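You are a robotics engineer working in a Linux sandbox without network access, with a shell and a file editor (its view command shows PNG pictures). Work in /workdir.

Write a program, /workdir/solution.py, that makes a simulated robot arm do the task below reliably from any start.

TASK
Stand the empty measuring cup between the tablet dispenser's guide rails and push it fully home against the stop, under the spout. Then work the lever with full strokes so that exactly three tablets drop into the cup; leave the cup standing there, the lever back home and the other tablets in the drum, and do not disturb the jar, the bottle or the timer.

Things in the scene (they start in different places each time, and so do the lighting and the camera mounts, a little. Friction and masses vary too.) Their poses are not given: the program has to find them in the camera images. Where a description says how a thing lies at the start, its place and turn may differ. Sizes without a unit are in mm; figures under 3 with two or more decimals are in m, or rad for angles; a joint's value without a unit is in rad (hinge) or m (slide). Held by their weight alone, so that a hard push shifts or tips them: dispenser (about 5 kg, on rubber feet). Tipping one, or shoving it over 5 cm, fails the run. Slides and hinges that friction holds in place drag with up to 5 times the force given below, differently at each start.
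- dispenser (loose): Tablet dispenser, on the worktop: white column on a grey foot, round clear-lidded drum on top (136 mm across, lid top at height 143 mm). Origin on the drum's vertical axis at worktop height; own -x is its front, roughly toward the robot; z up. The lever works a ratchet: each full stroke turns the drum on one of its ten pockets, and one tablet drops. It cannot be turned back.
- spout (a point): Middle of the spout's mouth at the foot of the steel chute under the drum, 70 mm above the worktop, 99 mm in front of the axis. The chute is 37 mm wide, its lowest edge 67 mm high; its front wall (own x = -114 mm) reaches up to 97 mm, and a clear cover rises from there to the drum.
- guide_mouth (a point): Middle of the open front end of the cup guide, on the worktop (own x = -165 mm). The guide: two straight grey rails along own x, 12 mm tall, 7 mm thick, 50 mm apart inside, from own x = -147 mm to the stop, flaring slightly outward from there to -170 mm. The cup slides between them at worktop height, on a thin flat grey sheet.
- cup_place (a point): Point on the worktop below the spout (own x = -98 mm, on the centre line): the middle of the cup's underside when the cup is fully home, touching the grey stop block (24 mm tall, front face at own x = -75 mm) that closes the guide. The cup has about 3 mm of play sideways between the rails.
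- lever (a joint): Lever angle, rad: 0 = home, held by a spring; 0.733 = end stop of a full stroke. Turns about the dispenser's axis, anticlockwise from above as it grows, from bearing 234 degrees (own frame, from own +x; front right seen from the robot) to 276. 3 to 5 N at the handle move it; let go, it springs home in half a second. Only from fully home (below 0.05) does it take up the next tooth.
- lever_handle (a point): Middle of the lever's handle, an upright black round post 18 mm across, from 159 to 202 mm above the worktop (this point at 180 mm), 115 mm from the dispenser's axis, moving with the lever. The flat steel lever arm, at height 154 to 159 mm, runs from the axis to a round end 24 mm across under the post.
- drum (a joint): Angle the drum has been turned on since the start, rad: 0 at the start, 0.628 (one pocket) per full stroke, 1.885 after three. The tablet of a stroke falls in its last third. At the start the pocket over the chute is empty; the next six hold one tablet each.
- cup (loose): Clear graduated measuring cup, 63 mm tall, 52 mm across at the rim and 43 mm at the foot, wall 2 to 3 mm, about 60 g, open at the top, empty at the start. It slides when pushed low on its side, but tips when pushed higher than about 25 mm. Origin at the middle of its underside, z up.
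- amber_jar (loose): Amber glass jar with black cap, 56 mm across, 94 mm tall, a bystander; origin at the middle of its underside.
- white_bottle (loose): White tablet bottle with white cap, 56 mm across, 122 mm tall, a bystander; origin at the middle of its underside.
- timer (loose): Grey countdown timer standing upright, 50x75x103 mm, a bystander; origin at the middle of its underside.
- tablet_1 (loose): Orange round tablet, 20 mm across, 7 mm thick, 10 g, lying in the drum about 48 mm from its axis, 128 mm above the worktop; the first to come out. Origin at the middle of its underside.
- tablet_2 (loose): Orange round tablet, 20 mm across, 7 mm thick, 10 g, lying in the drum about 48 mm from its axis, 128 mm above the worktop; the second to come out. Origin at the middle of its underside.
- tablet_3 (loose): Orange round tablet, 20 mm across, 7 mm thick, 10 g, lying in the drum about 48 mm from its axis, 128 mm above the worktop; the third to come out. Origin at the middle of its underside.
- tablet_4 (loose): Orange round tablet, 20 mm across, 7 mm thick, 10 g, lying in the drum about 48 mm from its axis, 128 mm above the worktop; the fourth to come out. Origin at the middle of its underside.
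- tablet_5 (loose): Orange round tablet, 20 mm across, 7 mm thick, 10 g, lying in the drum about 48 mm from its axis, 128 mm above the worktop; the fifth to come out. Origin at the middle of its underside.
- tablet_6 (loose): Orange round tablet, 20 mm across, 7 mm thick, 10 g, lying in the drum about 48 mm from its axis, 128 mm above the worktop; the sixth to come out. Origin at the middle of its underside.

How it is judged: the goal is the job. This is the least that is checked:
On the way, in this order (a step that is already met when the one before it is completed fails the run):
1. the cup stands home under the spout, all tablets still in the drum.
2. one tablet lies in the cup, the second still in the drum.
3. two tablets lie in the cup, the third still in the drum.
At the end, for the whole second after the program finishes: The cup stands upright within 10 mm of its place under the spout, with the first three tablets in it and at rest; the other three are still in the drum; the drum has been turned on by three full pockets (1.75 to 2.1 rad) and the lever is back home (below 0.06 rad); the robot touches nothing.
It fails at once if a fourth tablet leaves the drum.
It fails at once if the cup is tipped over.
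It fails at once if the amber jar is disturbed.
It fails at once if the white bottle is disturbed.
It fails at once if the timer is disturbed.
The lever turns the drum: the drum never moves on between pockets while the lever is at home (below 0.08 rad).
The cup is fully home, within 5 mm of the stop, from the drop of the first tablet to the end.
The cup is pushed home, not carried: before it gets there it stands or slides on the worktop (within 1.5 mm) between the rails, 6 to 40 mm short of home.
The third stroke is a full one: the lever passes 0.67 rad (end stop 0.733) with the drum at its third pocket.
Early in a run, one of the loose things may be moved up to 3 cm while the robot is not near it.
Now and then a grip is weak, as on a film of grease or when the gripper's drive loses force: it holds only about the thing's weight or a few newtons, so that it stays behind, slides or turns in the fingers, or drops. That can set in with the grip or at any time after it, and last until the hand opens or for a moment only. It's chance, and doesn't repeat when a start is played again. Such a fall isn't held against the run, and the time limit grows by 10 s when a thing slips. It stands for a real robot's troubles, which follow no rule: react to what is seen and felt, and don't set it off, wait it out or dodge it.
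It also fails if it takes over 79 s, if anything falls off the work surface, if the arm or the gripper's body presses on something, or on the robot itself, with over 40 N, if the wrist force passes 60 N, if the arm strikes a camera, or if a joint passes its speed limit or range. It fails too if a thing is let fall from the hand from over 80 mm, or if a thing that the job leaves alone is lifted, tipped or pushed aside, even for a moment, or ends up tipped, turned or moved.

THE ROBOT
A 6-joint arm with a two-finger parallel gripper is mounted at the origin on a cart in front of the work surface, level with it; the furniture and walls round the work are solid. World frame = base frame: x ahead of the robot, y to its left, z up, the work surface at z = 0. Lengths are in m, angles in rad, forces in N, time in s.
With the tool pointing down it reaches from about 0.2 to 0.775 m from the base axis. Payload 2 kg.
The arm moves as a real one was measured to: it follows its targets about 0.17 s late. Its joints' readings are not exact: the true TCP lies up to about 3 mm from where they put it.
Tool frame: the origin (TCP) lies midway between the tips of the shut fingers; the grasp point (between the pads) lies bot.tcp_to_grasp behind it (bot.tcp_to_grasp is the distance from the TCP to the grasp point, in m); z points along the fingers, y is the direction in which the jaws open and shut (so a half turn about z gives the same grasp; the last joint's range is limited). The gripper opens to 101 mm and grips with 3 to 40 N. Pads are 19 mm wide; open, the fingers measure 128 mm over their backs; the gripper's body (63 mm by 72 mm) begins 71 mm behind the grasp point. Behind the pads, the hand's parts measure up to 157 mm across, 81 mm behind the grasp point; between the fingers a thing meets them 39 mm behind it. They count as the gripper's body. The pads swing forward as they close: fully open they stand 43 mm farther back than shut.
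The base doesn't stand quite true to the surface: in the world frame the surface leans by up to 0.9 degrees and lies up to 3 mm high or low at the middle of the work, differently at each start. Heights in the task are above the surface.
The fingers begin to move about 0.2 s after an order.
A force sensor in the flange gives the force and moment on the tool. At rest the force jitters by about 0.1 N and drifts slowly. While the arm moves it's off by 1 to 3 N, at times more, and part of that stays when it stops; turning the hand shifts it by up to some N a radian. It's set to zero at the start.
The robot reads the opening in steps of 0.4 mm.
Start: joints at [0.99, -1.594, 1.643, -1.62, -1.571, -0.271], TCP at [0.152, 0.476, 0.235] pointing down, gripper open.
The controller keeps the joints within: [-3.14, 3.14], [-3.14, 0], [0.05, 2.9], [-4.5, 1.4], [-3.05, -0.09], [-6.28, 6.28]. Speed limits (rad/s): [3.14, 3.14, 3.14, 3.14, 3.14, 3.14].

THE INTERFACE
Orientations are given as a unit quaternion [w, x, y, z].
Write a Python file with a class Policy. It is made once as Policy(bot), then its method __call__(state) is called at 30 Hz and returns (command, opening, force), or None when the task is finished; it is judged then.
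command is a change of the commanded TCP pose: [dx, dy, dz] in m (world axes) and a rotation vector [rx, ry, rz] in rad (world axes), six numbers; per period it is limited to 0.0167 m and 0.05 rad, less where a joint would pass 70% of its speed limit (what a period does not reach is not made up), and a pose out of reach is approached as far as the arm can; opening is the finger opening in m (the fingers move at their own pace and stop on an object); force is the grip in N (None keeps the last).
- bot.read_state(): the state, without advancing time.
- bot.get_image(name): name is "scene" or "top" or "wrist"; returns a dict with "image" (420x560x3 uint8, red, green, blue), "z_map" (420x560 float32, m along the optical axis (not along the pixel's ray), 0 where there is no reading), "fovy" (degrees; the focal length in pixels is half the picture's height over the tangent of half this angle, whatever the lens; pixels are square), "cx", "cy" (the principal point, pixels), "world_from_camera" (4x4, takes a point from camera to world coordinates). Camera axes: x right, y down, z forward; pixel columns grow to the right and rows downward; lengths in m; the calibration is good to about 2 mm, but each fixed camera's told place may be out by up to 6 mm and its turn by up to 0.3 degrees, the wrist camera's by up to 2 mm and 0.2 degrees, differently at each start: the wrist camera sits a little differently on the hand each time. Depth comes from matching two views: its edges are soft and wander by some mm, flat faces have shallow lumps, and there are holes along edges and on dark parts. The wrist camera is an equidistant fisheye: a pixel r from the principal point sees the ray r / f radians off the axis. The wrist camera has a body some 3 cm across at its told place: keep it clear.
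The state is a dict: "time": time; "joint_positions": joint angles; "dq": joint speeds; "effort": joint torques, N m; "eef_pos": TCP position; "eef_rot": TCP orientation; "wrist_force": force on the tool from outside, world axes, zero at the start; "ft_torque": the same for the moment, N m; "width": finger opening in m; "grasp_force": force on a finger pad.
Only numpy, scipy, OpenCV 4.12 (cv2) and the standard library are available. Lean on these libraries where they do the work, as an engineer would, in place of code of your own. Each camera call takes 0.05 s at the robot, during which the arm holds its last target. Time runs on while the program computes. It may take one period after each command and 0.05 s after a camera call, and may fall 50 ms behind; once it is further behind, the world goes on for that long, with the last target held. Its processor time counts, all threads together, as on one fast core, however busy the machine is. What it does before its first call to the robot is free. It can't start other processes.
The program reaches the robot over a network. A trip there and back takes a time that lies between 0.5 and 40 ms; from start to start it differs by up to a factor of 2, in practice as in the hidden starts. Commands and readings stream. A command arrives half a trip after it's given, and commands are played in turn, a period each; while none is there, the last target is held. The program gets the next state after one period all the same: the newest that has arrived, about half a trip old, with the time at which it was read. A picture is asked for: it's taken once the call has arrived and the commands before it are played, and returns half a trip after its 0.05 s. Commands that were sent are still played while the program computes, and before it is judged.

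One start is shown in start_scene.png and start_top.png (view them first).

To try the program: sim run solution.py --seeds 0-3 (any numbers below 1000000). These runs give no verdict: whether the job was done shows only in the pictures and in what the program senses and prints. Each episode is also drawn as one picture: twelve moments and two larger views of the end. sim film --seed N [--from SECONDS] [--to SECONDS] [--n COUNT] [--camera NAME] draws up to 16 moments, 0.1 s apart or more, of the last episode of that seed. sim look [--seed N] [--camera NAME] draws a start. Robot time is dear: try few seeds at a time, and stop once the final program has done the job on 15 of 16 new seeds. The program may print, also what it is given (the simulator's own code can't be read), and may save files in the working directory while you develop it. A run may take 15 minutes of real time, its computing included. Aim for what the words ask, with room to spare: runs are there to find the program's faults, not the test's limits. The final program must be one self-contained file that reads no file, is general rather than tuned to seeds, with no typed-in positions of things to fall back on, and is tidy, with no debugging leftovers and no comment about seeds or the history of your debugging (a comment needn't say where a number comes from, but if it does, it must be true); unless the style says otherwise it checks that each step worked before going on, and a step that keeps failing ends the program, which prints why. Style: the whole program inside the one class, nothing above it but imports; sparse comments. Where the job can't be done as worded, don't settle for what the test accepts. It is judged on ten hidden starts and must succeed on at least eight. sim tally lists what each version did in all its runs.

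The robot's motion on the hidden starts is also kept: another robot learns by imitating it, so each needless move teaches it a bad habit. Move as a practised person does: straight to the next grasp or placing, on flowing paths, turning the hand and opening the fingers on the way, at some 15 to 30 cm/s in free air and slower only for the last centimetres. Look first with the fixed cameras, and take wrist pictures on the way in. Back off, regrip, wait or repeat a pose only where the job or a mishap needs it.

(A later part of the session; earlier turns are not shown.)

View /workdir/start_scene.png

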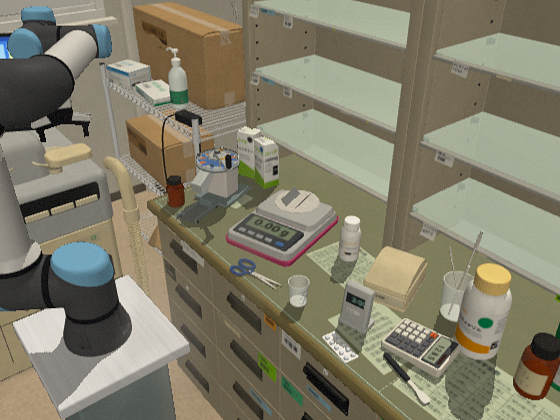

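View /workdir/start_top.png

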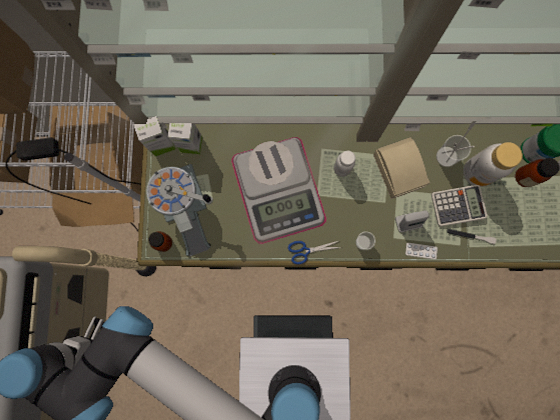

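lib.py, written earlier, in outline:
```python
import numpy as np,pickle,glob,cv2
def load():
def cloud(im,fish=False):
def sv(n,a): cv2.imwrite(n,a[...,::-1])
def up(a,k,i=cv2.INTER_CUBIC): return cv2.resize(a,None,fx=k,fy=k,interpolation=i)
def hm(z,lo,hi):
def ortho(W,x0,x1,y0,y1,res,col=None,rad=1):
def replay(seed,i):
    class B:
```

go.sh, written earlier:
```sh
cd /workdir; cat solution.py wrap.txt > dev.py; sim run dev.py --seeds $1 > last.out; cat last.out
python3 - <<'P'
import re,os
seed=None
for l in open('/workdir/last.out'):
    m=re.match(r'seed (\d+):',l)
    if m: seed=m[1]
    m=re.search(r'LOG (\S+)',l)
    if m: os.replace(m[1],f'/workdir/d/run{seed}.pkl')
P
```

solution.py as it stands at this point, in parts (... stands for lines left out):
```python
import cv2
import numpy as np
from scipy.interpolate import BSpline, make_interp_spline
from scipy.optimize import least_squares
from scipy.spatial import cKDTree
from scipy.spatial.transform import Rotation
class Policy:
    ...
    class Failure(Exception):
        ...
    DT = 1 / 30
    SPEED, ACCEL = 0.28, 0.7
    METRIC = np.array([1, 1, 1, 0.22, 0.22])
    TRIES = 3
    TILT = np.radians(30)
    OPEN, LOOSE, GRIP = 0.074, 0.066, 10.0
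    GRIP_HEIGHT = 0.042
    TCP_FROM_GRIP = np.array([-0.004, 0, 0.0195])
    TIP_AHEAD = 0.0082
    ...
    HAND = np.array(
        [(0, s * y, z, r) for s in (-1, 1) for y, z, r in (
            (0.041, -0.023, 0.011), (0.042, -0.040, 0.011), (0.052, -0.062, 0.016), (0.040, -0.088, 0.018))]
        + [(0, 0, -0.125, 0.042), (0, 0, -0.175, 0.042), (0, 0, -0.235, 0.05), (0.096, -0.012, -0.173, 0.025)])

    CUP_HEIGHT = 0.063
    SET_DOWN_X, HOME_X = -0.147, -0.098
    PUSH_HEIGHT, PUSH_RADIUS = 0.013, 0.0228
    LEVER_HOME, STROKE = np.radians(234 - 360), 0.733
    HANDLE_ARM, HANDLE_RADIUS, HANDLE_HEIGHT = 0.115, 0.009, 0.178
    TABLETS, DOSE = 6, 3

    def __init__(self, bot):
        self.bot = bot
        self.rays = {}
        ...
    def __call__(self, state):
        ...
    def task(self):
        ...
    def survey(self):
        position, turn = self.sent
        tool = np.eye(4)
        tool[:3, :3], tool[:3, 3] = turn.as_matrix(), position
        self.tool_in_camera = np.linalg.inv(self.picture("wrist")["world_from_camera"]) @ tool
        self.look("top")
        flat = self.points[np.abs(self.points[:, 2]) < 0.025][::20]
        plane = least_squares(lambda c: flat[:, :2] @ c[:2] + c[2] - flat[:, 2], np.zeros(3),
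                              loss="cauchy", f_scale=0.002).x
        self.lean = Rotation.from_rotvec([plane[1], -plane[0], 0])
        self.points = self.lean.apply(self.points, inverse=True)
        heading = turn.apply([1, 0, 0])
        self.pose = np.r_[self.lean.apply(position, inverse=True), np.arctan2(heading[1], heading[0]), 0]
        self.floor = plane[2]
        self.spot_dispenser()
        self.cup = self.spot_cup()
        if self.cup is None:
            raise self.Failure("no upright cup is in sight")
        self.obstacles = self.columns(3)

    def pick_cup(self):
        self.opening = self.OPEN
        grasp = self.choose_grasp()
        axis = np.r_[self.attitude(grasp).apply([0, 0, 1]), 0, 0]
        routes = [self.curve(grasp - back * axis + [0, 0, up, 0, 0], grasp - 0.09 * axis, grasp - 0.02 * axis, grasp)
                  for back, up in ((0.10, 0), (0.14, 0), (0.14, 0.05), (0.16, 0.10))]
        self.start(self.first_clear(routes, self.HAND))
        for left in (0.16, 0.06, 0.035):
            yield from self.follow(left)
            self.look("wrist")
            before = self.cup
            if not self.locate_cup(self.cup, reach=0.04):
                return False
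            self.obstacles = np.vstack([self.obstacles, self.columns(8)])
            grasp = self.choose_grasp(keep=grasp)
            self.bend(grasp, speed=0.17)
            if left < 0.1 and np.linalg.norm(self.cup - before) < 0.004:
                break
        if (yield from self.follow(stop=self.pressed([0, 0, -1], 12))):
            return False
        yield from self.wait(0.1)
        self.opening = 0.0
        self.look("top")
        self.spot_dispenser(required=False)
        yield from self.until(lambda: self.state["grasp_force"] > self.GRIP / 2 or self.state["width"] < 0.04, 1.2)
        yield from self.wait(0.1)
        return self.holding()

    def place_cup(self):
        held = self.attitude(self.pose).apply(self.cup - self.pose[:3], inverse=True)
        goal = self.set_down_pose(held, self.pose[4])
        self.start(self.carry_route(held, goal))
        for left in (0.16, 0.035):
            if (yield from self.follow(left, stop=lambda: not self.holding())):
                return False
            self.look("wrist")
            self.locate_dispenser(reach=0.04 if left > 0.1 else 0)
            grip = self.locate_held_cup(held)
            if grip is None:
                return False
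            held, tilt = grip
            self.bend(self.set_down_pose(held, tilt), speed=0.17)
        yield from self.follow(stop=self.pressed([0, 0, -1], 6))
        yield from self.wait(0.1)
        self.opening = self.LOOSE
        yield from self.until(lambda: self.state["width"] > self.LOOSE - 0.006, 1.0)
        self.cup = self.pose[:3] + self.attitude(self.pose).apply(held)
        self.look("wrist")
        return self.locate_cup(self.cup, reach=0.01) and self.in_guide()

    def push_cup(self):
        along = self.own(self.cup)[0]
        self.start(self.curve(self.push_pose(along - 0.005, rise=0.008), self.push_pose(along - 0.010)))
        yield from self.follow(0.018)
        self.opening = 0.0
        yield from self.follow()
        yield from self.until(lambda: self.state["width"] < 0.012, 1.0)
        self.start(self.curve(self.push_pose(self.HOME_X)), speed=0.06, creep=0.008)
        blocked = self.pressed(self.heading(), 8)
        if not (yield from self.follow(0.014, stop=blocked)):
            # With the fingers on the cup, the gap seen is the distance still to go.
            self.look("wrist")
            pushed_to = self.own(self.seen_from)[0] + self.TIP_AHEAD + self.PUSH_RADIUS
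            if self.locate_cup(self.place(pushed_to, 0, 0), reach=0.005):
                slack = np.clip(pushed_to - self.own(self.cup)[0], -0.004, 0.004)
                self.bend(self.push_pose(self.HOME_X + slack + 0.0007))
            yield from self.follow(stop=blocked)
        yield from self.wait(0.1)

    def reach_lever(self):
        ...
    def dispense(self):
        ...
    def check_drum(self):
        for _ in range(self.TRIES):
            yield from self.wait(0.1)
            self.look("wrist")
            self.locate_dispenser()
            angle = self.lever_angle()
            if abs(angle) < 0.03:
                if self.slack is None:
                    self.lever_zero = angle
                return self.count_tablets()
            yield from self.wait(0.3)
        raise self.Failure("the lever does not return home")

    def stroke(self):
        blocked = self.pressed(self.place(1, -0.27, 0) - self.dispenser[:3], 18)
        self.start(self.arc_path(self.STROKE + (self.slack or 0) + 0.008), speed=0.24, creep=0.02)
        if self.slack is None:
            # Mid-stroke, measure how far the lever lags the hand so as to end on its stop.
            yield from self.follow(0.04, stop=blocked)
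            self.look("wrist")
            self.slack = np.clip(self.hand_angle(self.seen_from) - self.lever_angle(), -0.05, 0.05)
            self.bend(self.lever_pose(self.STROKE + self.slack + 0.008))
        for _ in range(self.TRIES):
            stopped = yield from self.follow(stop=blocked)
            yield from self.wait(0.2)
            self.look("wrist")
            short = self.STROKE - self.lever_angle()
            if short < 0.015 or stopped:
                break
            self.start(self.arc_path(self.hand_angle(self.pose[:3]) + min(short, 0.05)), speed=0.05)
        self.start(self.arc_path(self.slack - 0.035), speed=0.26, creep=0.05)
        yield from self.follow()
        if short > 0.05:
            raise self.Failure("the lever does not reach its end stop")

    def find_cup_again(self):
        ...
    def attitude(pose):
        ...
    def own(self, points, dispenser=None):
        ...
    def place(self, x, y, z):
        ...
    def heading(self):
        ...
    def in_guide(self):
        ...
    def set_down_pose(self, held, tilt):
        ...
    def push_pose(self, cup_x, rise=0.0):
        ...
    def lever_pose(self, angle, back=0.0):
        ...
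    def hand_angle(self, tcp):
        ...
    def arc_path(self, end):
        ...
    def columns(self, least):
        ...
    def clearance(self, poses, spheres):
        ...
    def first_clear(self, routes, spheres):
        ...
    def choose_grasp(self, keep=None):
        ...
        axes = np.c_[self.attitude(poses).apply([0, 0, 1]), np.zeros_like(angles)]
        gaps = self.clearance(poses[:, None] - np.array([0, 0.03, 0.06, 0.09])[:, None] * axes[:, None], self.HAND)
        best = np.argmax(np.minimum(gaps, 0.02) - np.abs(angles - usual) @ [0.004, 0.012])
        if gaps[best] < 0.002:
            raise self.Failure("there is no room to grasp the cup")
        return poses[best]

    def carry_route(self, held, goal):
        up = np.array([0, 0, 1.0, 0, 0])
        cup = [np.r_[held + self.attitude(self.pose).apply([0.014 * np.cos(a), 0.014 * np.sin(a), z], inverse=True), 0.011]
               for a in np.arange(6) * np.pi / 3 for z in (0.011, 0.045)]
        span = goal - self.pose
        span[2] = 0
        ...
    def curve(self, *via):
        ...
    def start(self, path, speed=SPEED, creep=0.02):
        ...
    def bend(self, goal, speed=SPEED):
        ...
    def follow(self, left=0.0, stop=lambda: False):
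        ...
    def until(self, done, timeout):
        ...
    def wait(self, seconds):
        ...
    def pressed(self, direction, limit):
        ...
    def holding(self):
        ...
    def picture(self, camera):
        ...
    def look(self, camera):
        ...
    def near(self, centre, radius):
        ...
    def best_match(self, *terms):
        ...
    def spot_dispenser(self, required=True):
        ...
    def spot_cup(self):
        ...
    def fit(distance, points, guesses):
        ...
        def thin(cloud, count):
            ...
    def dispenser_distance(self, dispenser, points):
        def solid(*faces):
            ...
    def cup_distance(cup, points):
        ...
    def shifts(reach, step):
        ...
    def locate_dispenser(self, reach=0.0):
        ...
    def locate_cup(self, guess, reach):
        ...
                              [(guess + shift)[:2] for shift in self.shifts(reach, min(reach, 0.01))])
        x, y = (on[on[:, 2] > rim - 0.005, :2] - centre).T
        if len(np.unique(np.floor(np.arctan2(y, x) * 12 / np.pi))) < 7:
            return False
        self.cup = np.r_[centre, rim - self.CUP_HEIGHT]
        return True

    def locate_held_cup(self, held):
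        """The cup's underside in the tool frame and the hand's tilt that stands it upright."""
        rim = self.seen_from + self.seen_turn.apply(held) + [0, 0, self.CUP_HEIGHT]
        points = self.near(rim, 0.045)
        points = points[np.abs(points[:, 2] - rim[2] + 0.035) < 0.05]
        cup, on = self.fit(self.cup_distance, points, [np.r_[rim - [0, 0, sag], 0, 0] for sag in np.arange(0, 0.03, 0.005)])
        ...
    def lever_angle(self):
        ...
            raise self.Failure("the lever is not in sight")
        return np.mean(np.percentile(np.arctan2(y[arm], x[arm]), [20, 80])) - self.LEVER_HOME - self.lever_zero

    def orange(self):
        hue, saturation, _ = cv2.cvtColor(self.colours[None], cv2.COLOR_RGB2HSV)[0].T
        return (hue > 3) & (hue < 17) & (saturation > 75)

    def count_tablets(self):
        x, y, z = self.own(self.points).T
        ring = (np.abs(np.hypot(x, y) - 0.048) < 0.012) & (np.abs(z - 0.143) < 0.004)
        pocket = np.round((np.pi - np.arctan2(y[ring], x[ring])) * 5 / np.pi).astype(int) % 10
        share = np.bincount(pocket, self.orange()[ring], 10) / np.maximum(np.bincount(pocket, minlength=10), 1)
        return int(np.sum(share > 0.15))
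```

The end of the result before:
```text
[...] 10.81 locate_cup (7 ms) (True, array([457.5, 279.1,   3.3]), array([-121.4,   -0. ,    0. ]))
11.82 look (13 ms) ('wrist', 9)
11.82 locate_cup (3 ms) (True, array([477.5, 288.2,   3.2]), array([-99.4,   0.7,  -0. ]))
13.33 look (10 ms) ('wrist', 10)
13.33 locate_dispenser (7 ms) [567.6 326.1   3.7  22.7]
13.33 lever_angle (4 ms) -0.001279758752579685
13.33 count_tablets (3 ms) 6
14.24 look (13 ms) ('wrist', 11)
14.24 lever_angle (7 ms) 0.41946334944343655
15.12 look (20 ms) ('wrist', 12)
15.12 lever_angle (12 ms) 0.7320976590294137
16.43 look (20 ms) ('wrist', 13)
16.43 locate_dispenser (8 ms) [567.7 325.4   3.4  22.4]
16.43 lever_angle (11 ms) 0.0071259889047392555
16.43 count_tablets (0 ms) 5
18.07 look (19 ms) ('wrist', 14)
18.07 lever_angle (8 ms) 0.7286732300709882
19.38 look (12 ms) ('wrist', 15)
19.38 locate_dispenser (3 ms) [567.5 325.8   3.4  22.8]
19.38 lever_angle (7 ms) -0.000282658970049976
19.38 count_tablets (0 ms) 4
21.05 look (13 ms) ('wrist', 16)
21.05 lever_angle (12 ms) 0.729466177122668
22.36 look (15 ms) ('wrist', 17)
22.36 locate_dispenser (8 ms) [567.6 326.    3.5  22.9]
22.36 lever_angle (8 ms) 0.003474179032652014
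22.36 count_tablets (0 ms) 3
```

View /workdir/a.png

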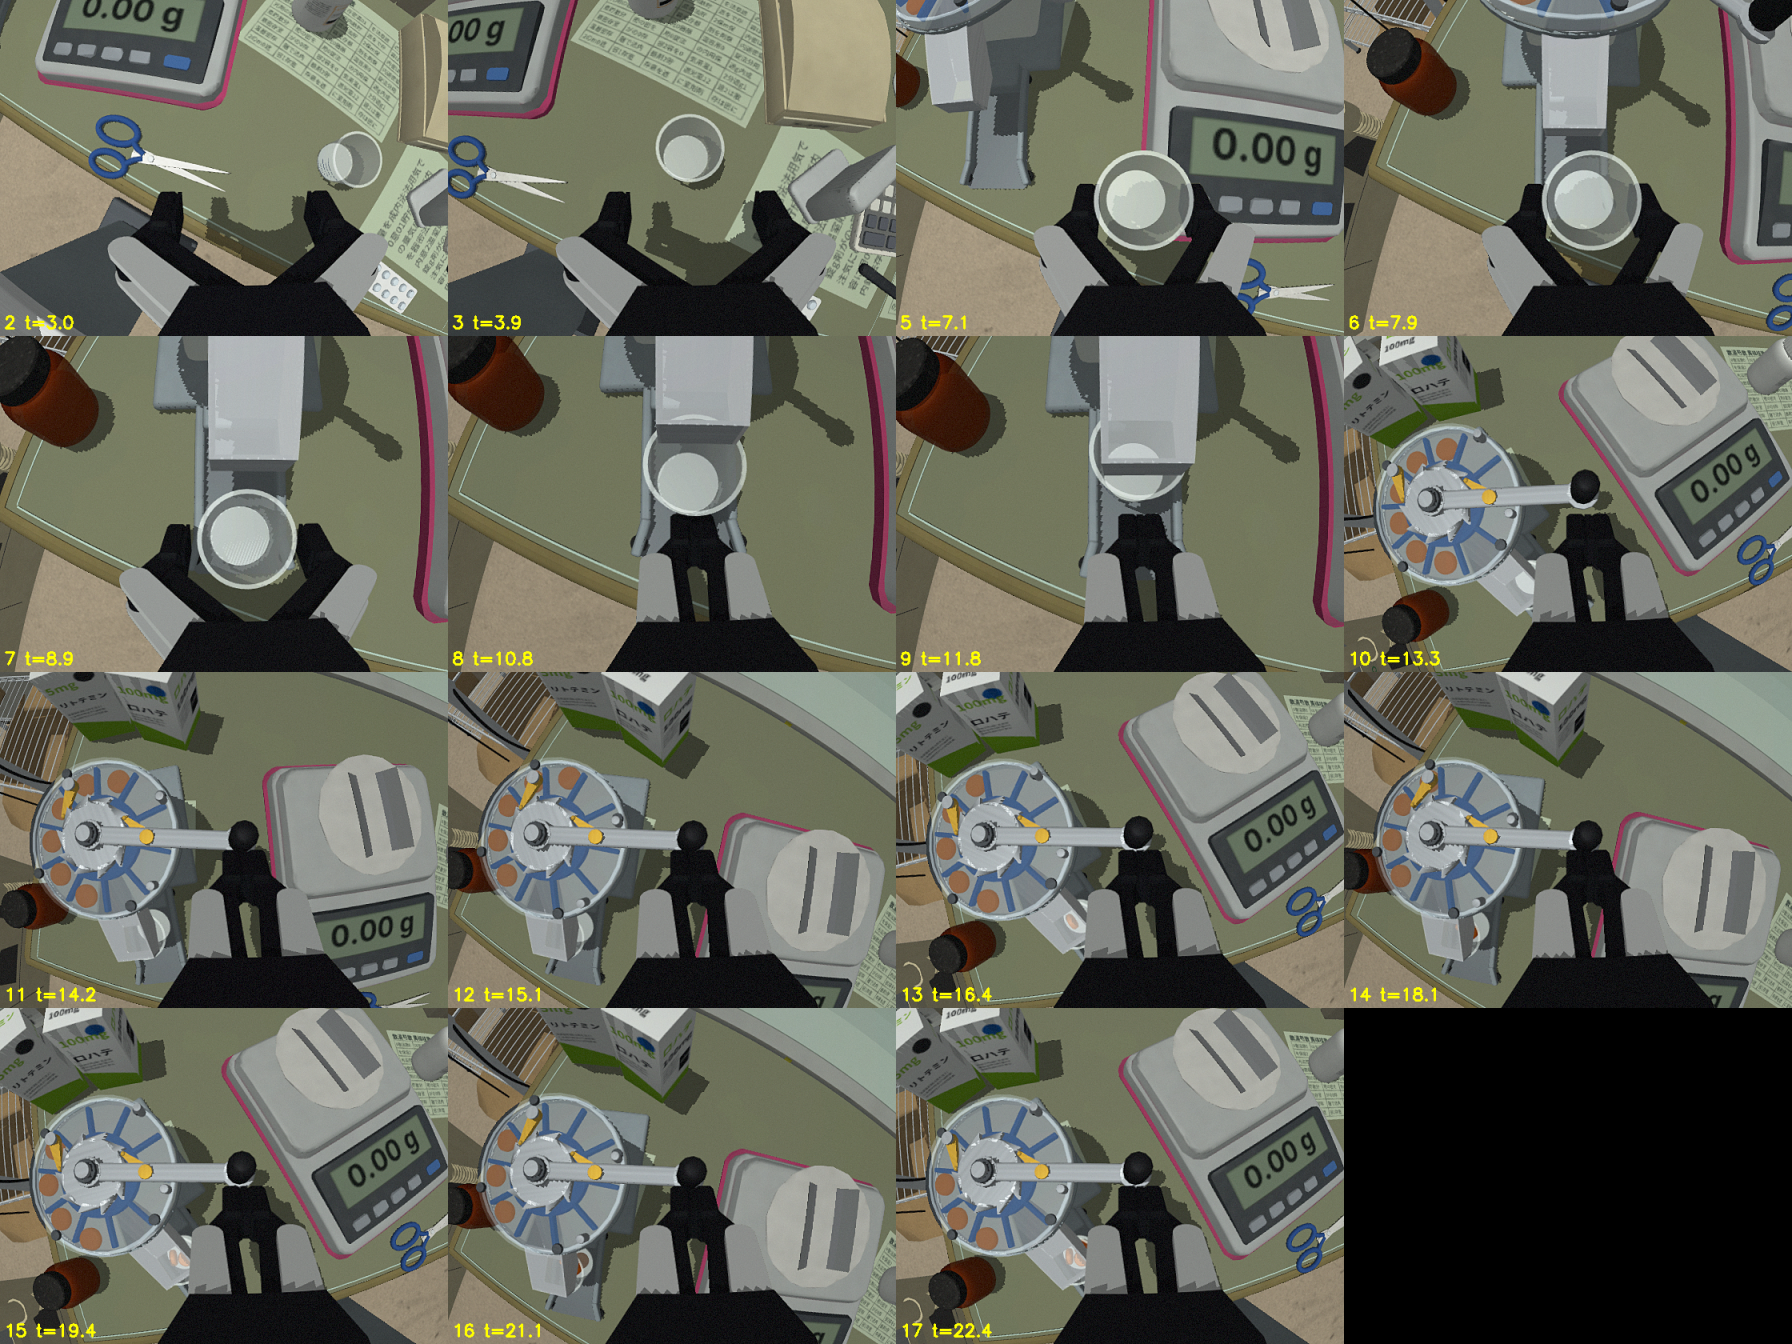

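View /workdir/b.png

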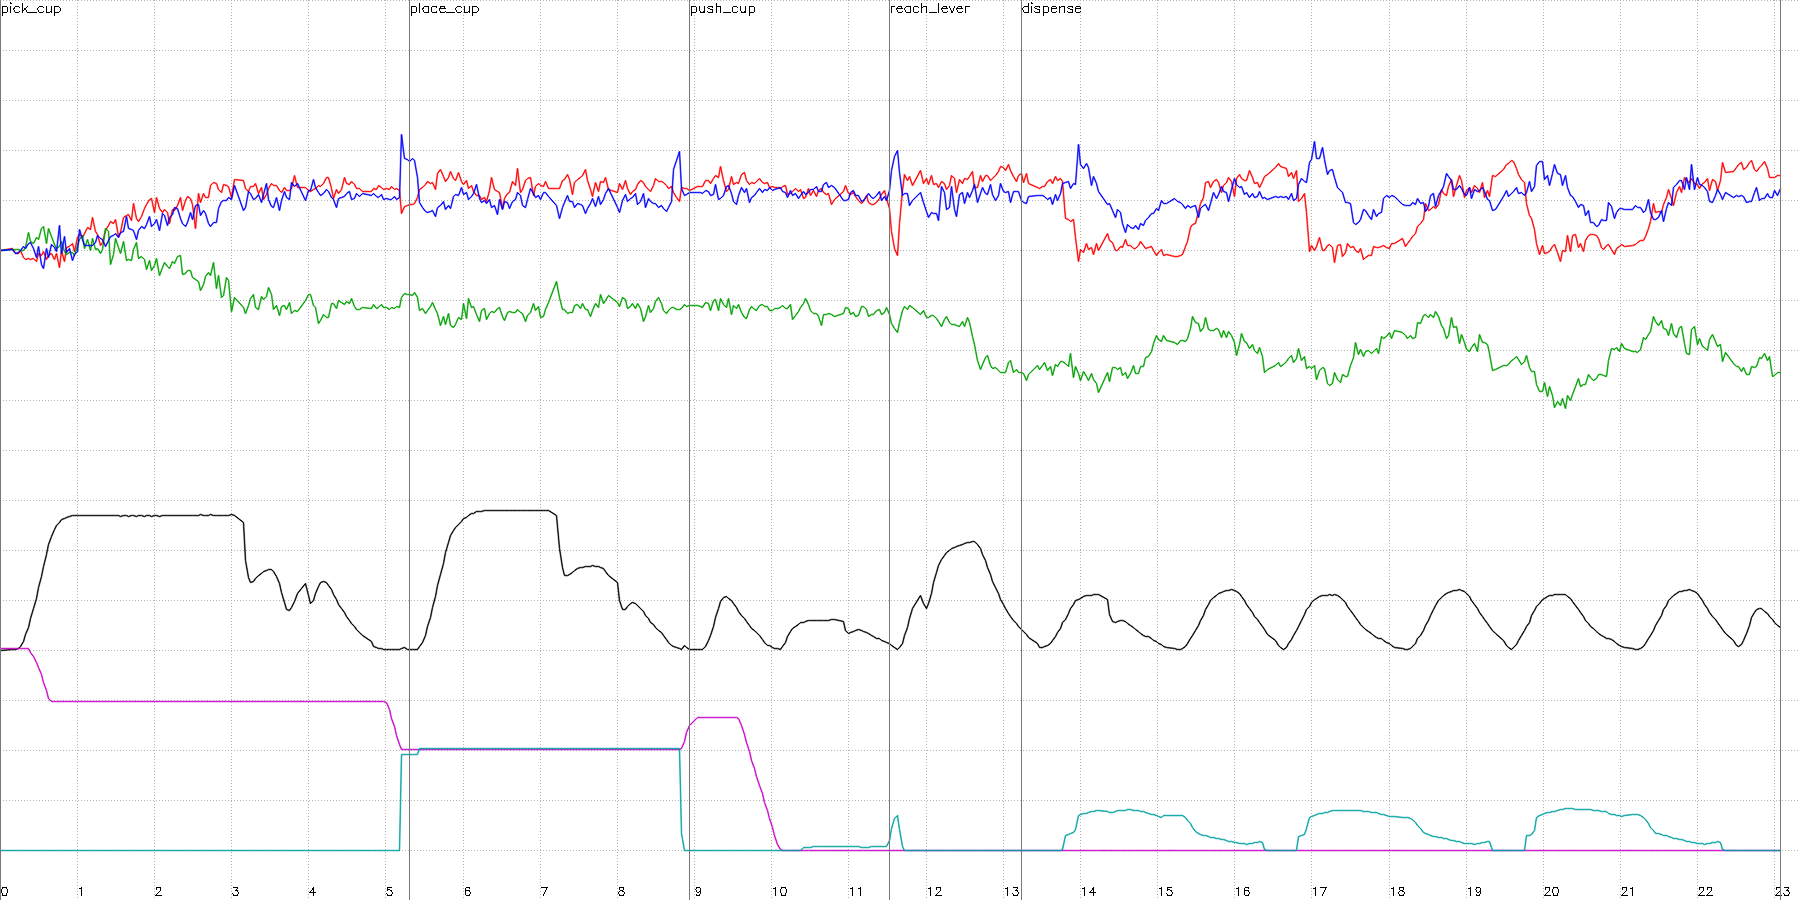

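```bash
cd /workdir; sed -i 's/+ 0.008), speed=0.24/+ self.PRESS), speed=0.24/; s/self.slack + 0.008))/self.slack + self.PRESS))/; s/LEVER_HOME, STROKE = np.radians(234 - 360), 0.733/LEVER_HOME, STROKE, PRESS = np.radians(234 - 360), 0.733, 0.014/; s/slack + 0.0007/slack + 0.0003/' solution.py
cat > summ.py <<'E'
from lib import *
import sys,re
seeds=sys.argv[1:]; ims_=[]; plots=[]
for sd in seeds:
    log,ims,ev=pickle.load(open(f'd/run{sd}.pkl','rb'))
    print('== seed',sd,'T %.1f'%log[-1][0]['time'])
    g=lambda k:[re.sub(r'^(\S+) \S+ \(\d+ ms\) ',r'',e) for e in ev if ' '+k+' ' in e]
    print(' grasp',g('choose_grasp')[0],g('choose_grasp')[-1],g('carry_route'))
    print(' disp',g('spot_dispenser'),g('locate_dispenser')[:3],g('locate_dispenser')[-1:])
    print(' held',[x.replace('array','')[:32] for x in g('locate_held_cup')])
    print(' cup',[x[1:6]+x.split('array')[-1] for x in g('locate_cup')])
    print(' lever',[round(float(x),3) for x in g('lever_angle')],g('count_tablets'))
    w=[im['image'] for c,st,im,_ in ims if c=='wrist']
    row=[cv2.resize(w[min(i,len(w)-1)],(373,280),interpolation=cv2.INTER_AREA) for i in (2,4,7,-2,-1)]; row=np.hstack(row); cv2.putText(row,sd,(5,270),0,1,(255,255,0),2); ims_.append(row)
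    T=np.array([l[0]['time'] for l in log]); F=np.array([l[0]['wrist_force'] for l in log]); P=np.array([l[0]['eef_pos'] for l in log])
    V=np.r_[0,np.linalg.norm(np.diff(P,axis=0),axis=1)/np.maximum(np.diff(T),1e-3)]
    im=np.full((330,1800,3),255,'u1'); k=1780/max(T[-1],25)
    def pl(y,y0,s,c): cv2.polylines(im,[np.c_[T*k,y0-y*s].astype('i4')],False,c,1,cv2.LINE_AA)
    for y in range(20,330,25): im[y,::5]=200
    for s in range(int(T[-1])+1): im[::5,int(s*k)]=200; cv2.putText(im,str(s),(int(s*k),328),0,.35,(0,0,0))
    for j,c in enumerate([(255,0,0),(0,160,0),(0,0,255)]): pl(F[:,j],95,5,c)
    pl(V,320,250,(0,0,0)); pl(np.array([l[0]['width'] for l in log]),320,1500,(200,0,200)); pl(np.array([l[0]['grasp_force'] for l in log]),245,10,(0,160,160))
    cv2.putText(im,sd,(5,25),0,.8,(0,0,0),2); im[-1]=0; plots.append(im)
sv('a.png',np.vstack(ims_)); sv('b.png',np.vstack(plots))
E
bash go.sh 1-5; python3 summ.py 1 2 3 4 5
```

View /workdir/a.png

View /workdir/b.png

```text
seed 1: ran (23.87 s)
  peaks (forces smoothed over 0.04 s; joint_speed as a share of its limit): {'wrist_N': 24.15, 'joint_speed': 0.42}
  printed:
    Done at 22.6 s: the cup is home and three tablets are dispensed.
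    LOG /workdir/d/r_1799218294850030333.pkl
seed 2: ran (24.48 s)
  peaks (forces smoothed over 0.04 s; joint_speed as a share of its limit): {'wrist_N': 29.89, 'joint_speed': 0.43}
  printed:
    Done at 23.2 s: the cup is home and three tablets are dispensed.
    LOG /workdir/d/r_1799218304984424954.pkl
seed 3: ran (25.01 s, 0.05 s of it while the program computed)
  peaks (forces smoothed over 0.04 s; joint_speed as a share of its limit): {'wrist_N': 29.77, 'joint_speed': 0.41}
  printed:
    Done at 23.7 s: the cup is home and three tablets are dispensed.
    LOG /workdir/d/r_1799218299515111986.pkl
seed 4: ran (24.52 s, 0.06 s of it while the program computed)
  peaks (forces smoothed over 0.04 s; joint_speed as a share of its limit): {'wrist_N': 38.68, 'joint_speed': 0.41}
  printed:
    Done at 23.2 s: the cup is home and three tablets are dispensed.
    LOG /workdir/d/r_1799218300349995858.pkl
seed 5: ran (24.79 s)
  peaks (forces smoothed over 0.04 s; joint_speed as a share of its limit): {'wrist_N': 37.07, 'joint_speed': 0.42}
  printed:
    Done at 23.5 s: the cup is home and three tablets are dispensed.
    LOG /workdir/d/r_1799218347442354005.pkl
seed 1 drawn, picture: /workdir/pics/film_25_1.png
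seed 2 drawn, picture: /workdir/pics/film_25_2.png
seed 3 drawn, picture: /workdir/pics/film_25_3.png
seed 4 drawn, picture: /workdir/pics/film_25_4.png
seed 5 drawn, picture: /workdir/pics/film_25_5.png
5 run
== seed 1 T 22.6
 grasp [ 467.8 -138.6   31.2   22.6   30. ] [ 491.4 -151.6   29.9   22.6   30. ] ["('top', 0.07362956356160141)"]
 disp ['[546.  342.9   8.1  22.6]', '[546.1 343.7   8.1  22.7]'] ['[547.9 339.6   5.7  23.2]', '[548.1 339.    6.3  23.1]', '[547.5 339.2   6.5  23.5]'] ['[547.1 339.4   6.4  23.8]']
 held ['(([-15.7,  -0. ,  16.6]), 30.279', '(([-15.8,  -0.1,  16.6]), 30.344']
 cup ['True,([-247.8, -436.1,   -1.8]))', 'True,([-247.1, -435.4,   -1.4]))', 'True,([-147.6,   -0.3,    0.4]))', 'True,([-122.6,   -0.1,   -0. ]))', 'True,([-99.6,  -1.8,  -0.1]))']
 lever [-0.004, 0.463, 0.739, 0.0, 0.745, -0.004, 0.737, -0.008] ['6', '5', '4', '3']
== seed 2 T 23.2
 grasp [ 584.2 -161.9   22.8   16.5   15. ] [ 589.4 -154.8   19.2   16.5   15. ] ["('top', 0.08641001569167009)"]
 disp ['[571.  317.8   0.7  16.5]', '[570.  316.4   0.7  16.2]'] ['[564.3 315.8  -3.7  16.4]', '[564.9 314.5  -2.9  16.2]', '[563.2 315.8  -3.4  16.2]'] ['[562.9 315.7  -3.6  16.6]']
 held ['(([-6.3, -0.2, 19.2]), 19.879274', '(([-5.8, -0.7, 19.3]), 19.456034']
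 cup ['True,([-119.8, -458.1,   -3.5]))', 'True,([-118.1, -458.3,   -3.6]))', 'True,([-147.2,    0.4,    0.1]))', 'True,([-122.8,   -1.1,   -0.4]))', 'True,([-99.5,  -2.1,  -0.5]))']
 lever [0.0, 0.422, 0.738, -0.001, 0.737, -0.002, 0.737, -0.003] ['6', '5', '4', '3']
== seed 3 T 23.7
 grasp [ 532.6 -230.7   12.9   25.4   30. ] [ 552.4 -230.1   13.3    5.4   30. ] ["('top', 0.09036406809678221)"]
 disp ['[559.  294.6 -10.2  25.4]', '[558.  293.7 -10.2  23.6]'] ['[558.7 301.   -7.5  25.3]', '[558.8 300.4  -7.1  25.3]', '[557.4 300.1  -6.8  25.6]'] ['[557.4 300.1  -6.9  25.7]']
 held ['(([-17.3,  -1.3,  16. ]), 30.178', '(([-17.2,  -1.3,  16. ]), 30.436']
 cup ['True,([-236.9, -469.5,   -0.2]))', 'True,([-236.8, -469. ,    0.4]))', 'True,([-147.3,    0.2,    0.1]))', 'True,([-121.8,   -0.9,   -0.2]))', 'True,([-99.4,  -1. ,  -0.2]))']
 lever [0.0, 0.428, 0.733, -0.002, 0.734, -0.0, 0.738, 0.002] ['6', '5', '4', '3']
== seed 4 T 23.2
 grasp [ 476.2 -176.5   26.8   -7.3   30. ] [ 500.3 -188.4   30.5   -7.3   30. ] ["('top', 0.07860633708386264)"]
 disp ['[561.9 340.3   3.7  22.7]', '[562.  340.3   3.7  22.6]'] ['[566.7 342.5   7.7  23.3]', '[567.3 341.8   8.5  23.3]', '[565.6 340.9   8.6  23.6]'] ['[565.7 340.7   8.5  23.3]']
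 held ['(([-16.4,   0.2,  15.8]), 32.350', '(([-16.3,   0.4,  15.7]), 32.282']
 cup ['True,([-266.3, -460.4,    2.6]))', 'True,([-266.1, -461. ,    3.6]))', 'True,([-145.9,   -0.4,   -0. ]))', 'True,([-121.9,    3.6,   -0.5]))', 'True,([-99.5,   3.4,  -0.4]))']
 lever [-0.006, 0.443, 0.736, 0.006, 0.731, 0.002, 0.733, 0.007] ['6', '5', '4', '3']
== seed 5 T 23.5
 grasp [ 573.4 -230.6   15.2  -24.6   30. ] [ 574.5 -231.1   19.3  -24.6   30. ] ["('top', 0.07910359193516164)"]
 disp ['[603.7 320.   -7.9  15.4]', '[602.  321.1  -7.9  15.5]'] ['[603.5 320.3  -3.1  14.9]', '[603.9 319.5  -2.4  14.8]', '[601.7 318.3  -2.8  14.4]'] ['[601.4 318.7  -3.   15. ]']
 held ['(([-15.8,  -0.6,  16.5]), 29.659', '(([-15.9,  -0.5,  16.4]), 29.905']
 cup ['True,([-180.1, -519.5,    3.4]))', 'True,([-179.7, -519.4,    4.1]))', 'True,([-147.5,    0.2,    0.2]))', 'True,([-119.7,    0.1,   -0.3]))', 'True,([-99.7,   0.1,  -0.3]))']
 lever [0.014, 0.437, 0.728, -0.015, 0.725, -0.013, 0.73, -0.011] ['6', '5', '4', '3']
```

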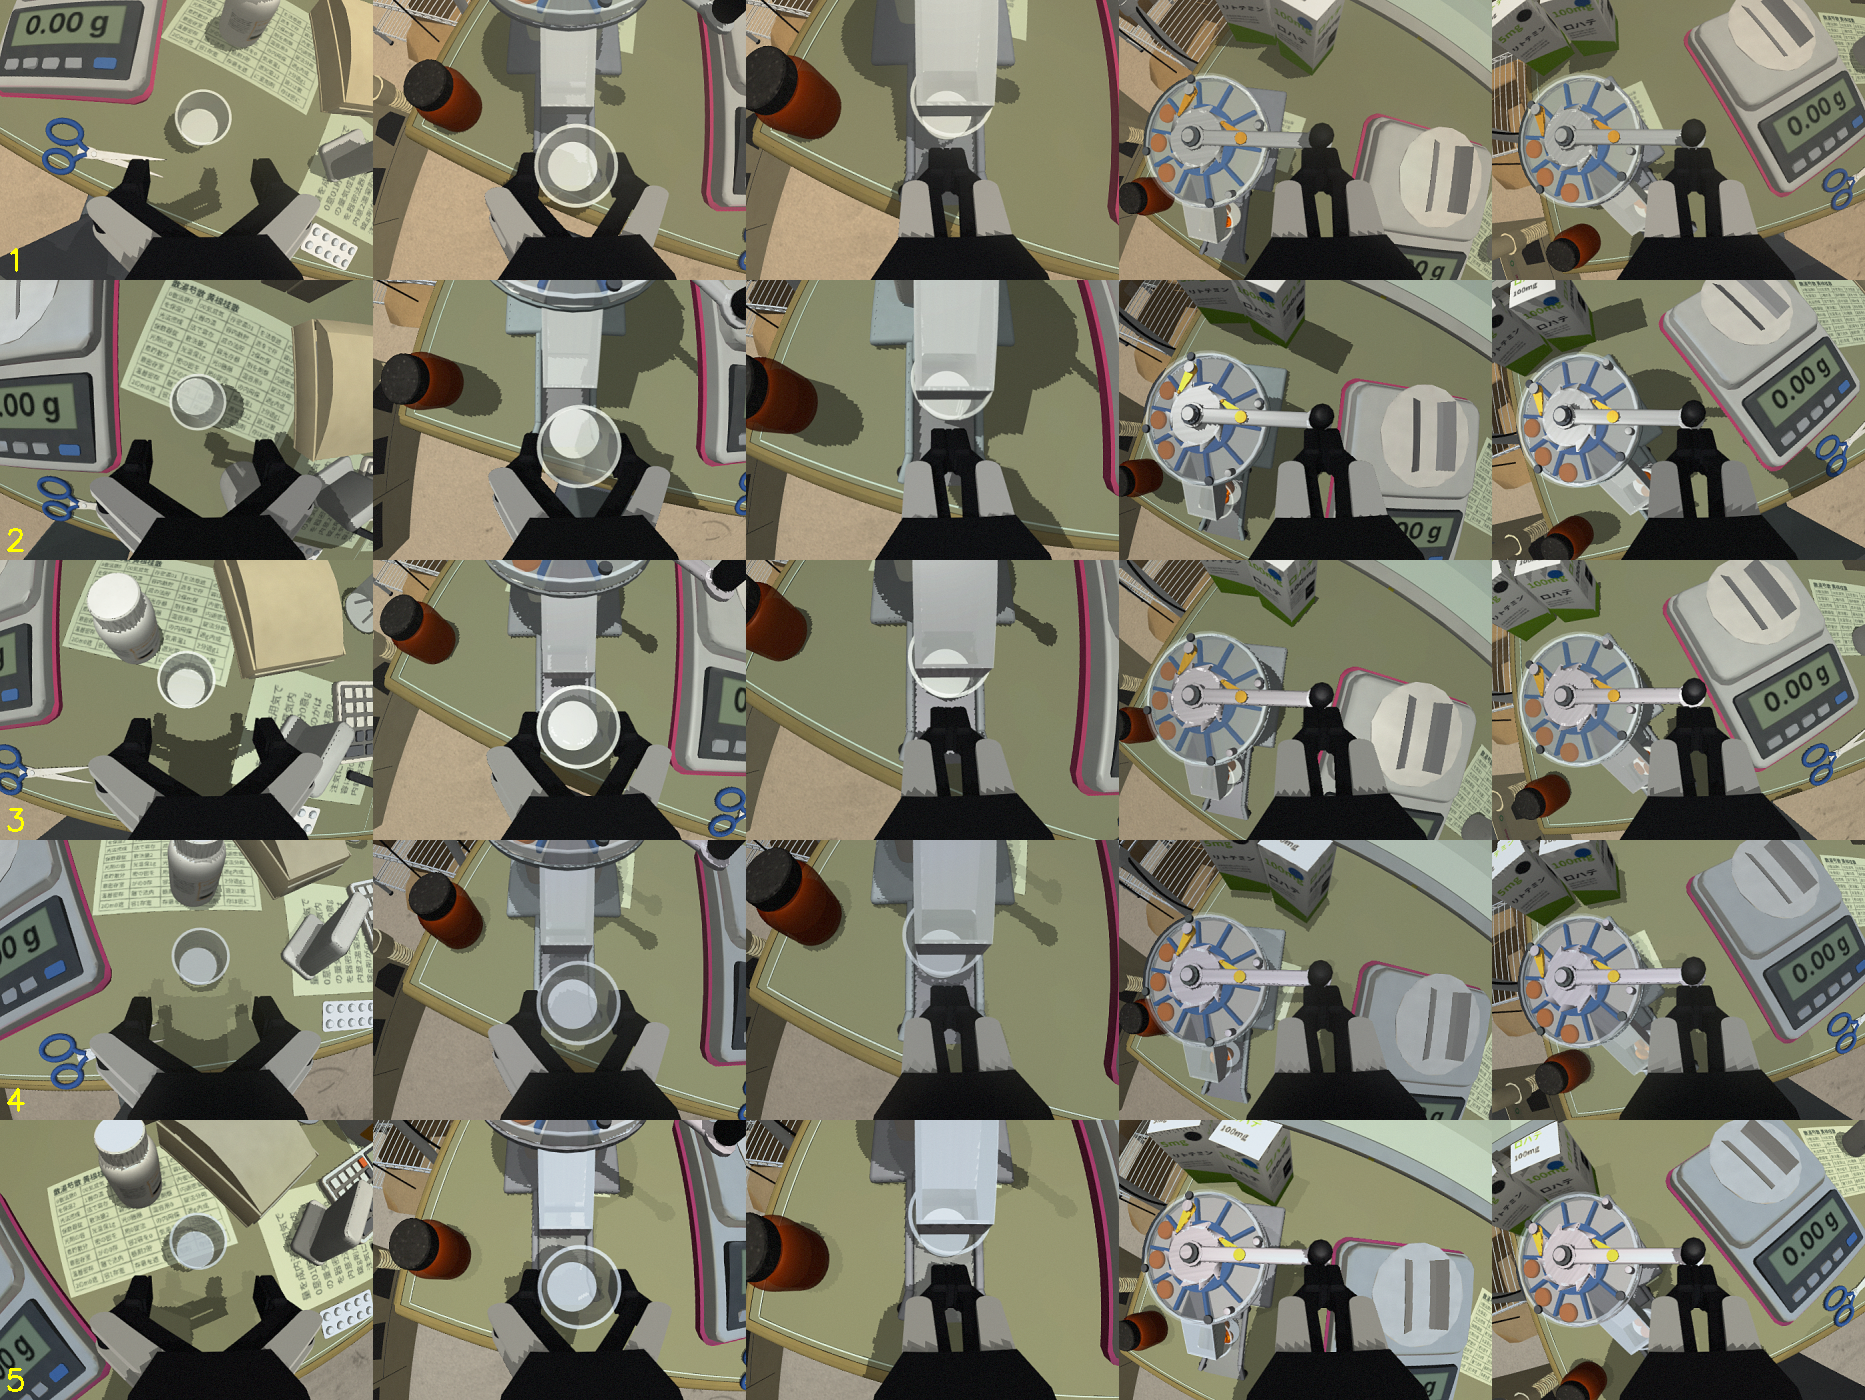

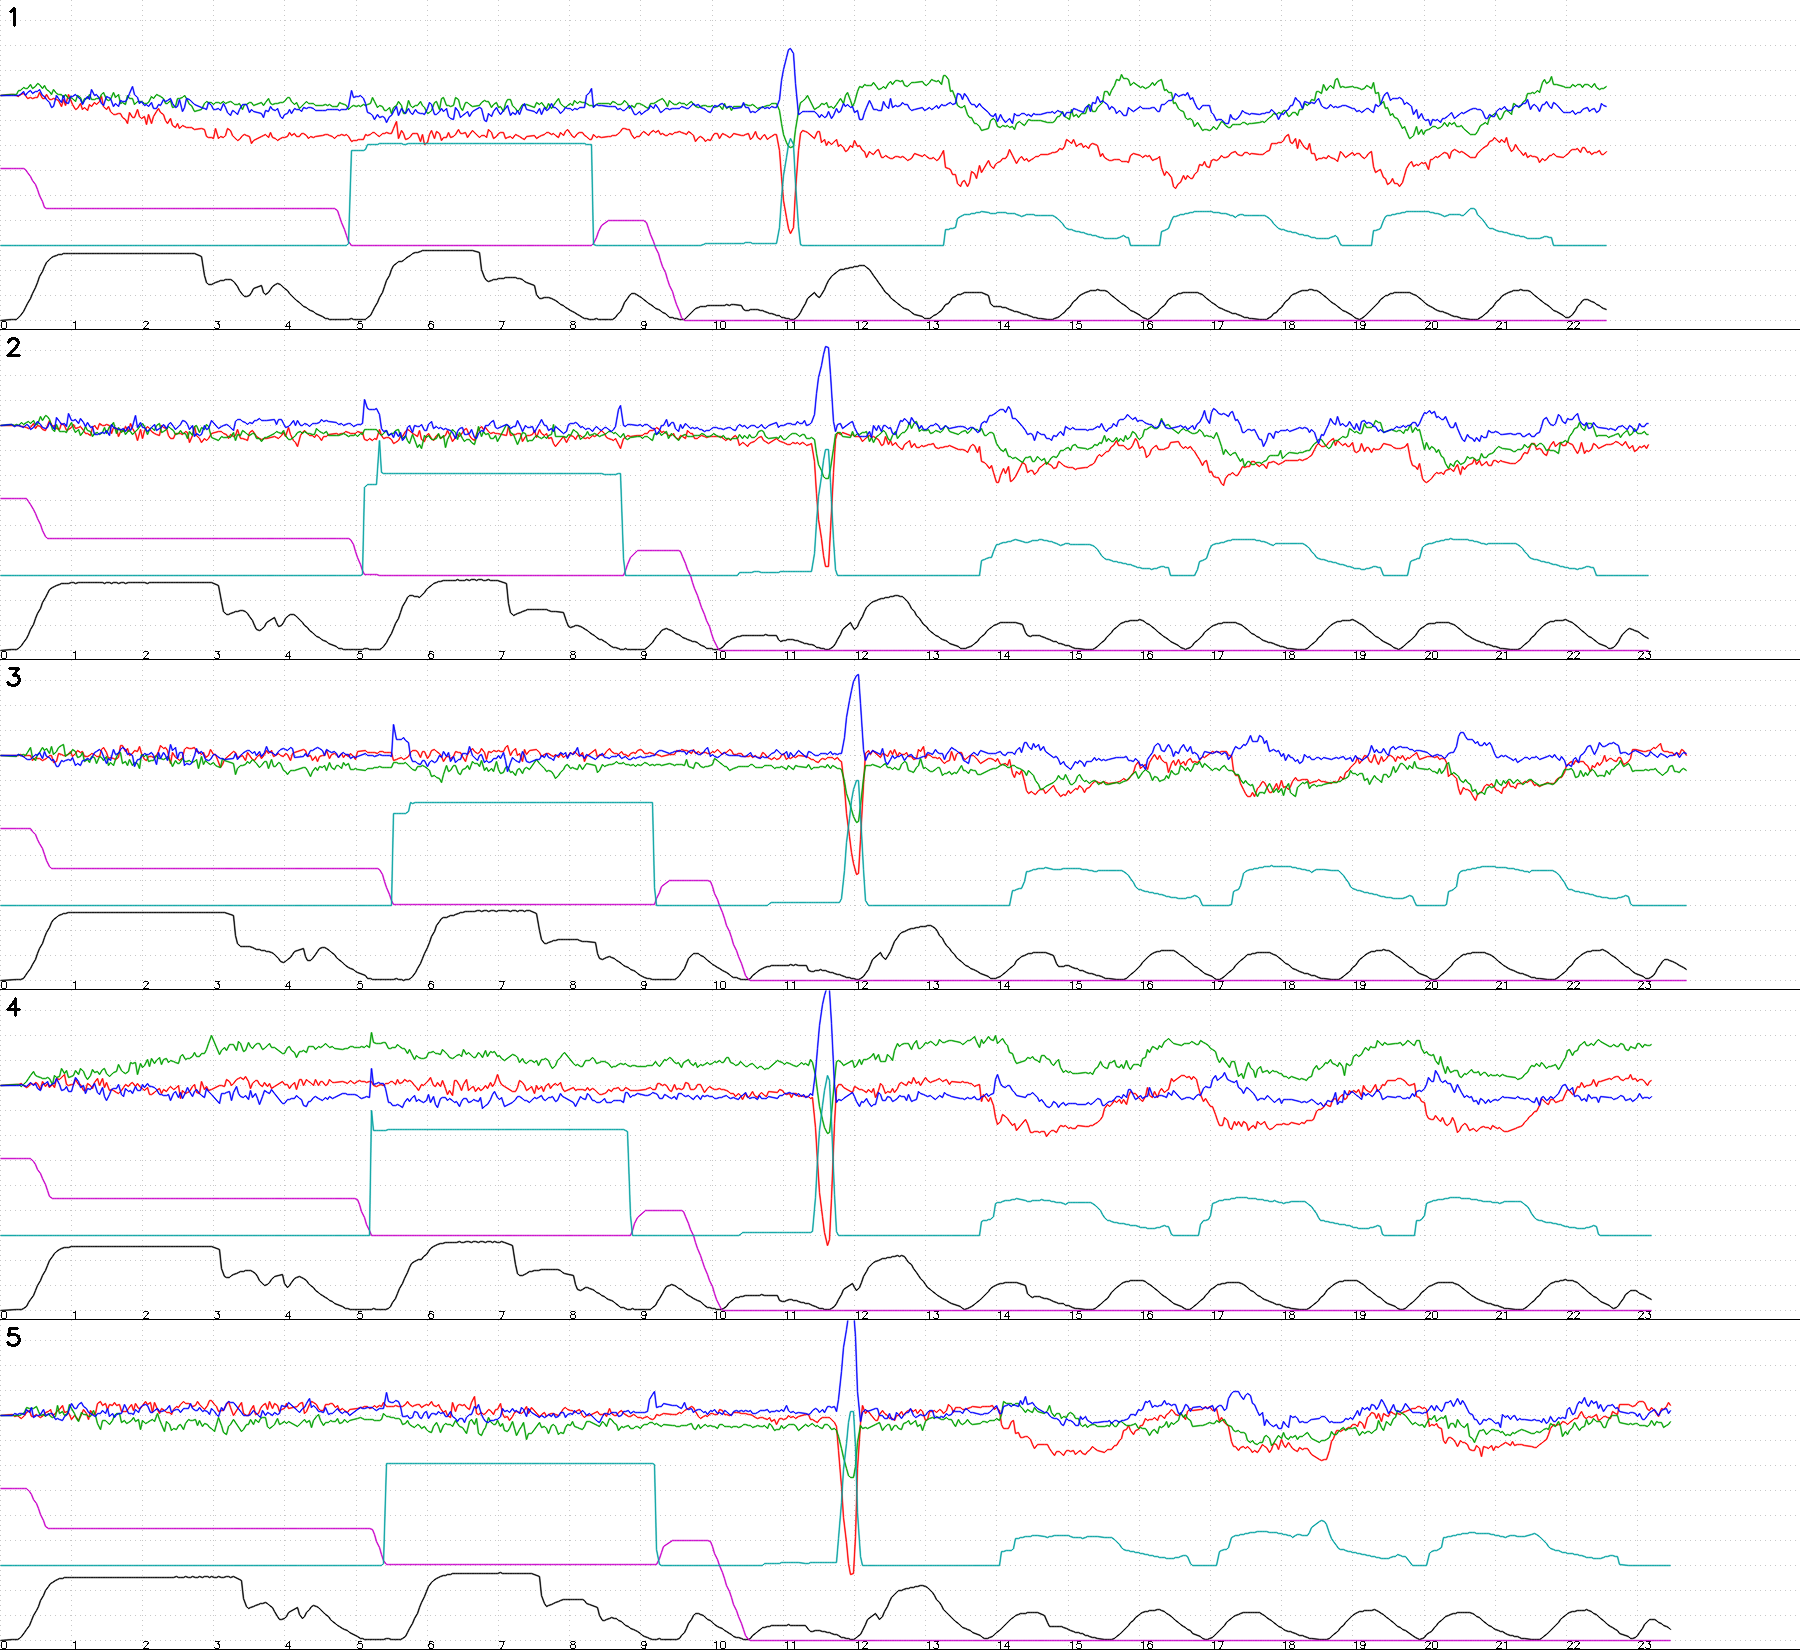

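```bash
cd /workdir; cat > t3.py <<'E'
from lib import *
import sys
np.set_printoptions(precision=2,suppress=True,linewidth=200)
for sd in sys.argv[1:]:
    log,ims,ev=pickle.load(open(f'd/run{sd}.pkl','rb'))
    T={l[0]['time']:l[3] for l in log}
    i=[k for k,x in enumerate(ims) if T[x[1]['time']].startswith('push')][0]
    i=[k for k,x in enumerate(ims) if x[0]=='wrist' and x[1]['width']<.002][0]
    p=replay(sd,i); to=p.own(p.seen_from)[0]+p.TIP_AHEAD+p.PUSH_RADIUS; p.locate_cup(p.place(to,0,0),.005); sl=to-p.own(p.cup)[0]
    L=[(1e3*(p.own(p.lean.apply(l[0]['eef_pos'],inverse=True))[0]+.031-sl),l[0]['grasp_force'],1e3*(p.own(l[1][:3])[0]+.031-sl)) for l in log if ims[i][1]['time']<l[0]['time']<ims[i][1]['time']+1.4]
    L=np.array(L); k=np.argmax(L[:,1]>.8); k=k or L[:,0].argmax()
    # stop face and chute front
    q=replay(sd,i-3); q.locate_dispenser(.04); A=q.own(q.points); s=A[(abs(A[:,1])<.02)&(abs(A[:,2]-.013)<.007)&(abs(A[:,0]+.075)<.006)]
    A=p.own(p.points); c=A[(abs(A[:,1])<.015)&(abs(A[:,2]-.088)<.008)&(abs(A[:,0]+.114)<.006)]
    print(sd,'slack %.2f'%(sl*1e3),'stop',len(s),np.median(s[:,0]).round(4),'chute',len(c),np.median(c[:,0]).round(4)); print(L[k-2:k+9].T)
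E
python3 t3.py 0 1 2 3 4 5
```

```text
0 slack 0.06 stop 45 -0.0769 chute 336 -0.1146
[[ -99.39  -98.91  -98.48  -98.22  -98.07  -98.01  -98.13  -98.57  -99.43 -100.78 -102.7 ]
 [   0.33    0.33    0.97    2.17    3.15    3.46    2.02    0.31    0.      0.      0.  ]
 [ -97.3   -97.3   -98.05  -99.55 -101.76 -104.6  -107.95 -111.56 -115.1  -118.27 -120.87]]
1 slack 1.52 stop 51 -0.0773 chute 363 -0.1144
[[-101.11 -100.46  -99.92  -99.56  -99.33  -99.18  -99.07  -99.    -99.03  -99.21  -99.71]
 [   0.2     0.2     1.78    4.65    6.95    8.78   10.02   10.62   10.05    6.13    1.81]
 [ -97.81  -97.7   -97.7   -97.7   -97.7   -98.45  -99.95 -102.17 -105.03 -108.42 -112.1 ]]
2 slack 2.12 stop 15 -0.0766 chute 344 -0.1146
[[-101.34 -100.67 -100.1   -99.74  -99.5   -99.33  -99.21  -99.14  -99.12  -99.26  -99.63]
 [   0.35    0.35    2.1     5.27    7.83    9.88   11.45   12.55   12.56    9.26    3.56]
 [ -97.84  -97.7   -97.7   -97.7   -97.7   -98.45  -99.96 -102.17 -105.05 -108.45 -112.17]]
3 slack 1.09 stop 34 -0.0764 chute 334 -0.1143
[[-101.02 -100.38  -99.9   -99.59  -99.36  -99.22  -99.11  -99.04  -99.02  -99.16  -99.56]
 [   0.25    0.65    3.45    6.27    8.66   10.4    11.59   12.48   12.41    9.09    3.56]
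 [ -97.7   -97.7   -97.7   -97.7   -97.7   -98.45  -99.95 -102.16 -105.02 -108.39 -112.04]]
4 slack 0.46 stop 45 -0.0768 chute 353 -0.1146
[[-101.   -100.37  -99.88  -99.6   -99.37  -99.23  -99.13  -99.06  -99.06  -99.18  -99.56]
 [   0.25    0.33    3.8     7.41   10.48   13.     14.5    15.96   15.44   11.35    4.07]
 [ -97.7   -97.7   -97.7   -97.7   -97.7   -98.45  -99.95 -102.16 -105.   -108.35 -111.96]]
5 slack -1.24 stop 40 -0.0766 chute 336 -0.1148
[[-101.61 -100.93 -100.36 -100.    -99.73  -99.52  -99.38  -99.26  -99.26  -99.38  -99.74]
 [   0.27    0.26    2.7     6.29    9.55   12.15   14.26   15.38   15.32   11.85    5.24]
 [ -97.96  -97.7   -97.7   -97.7   -97.7   -98.45  -99.94 -102.13 -104.95 -108.23 -111.71]]
```

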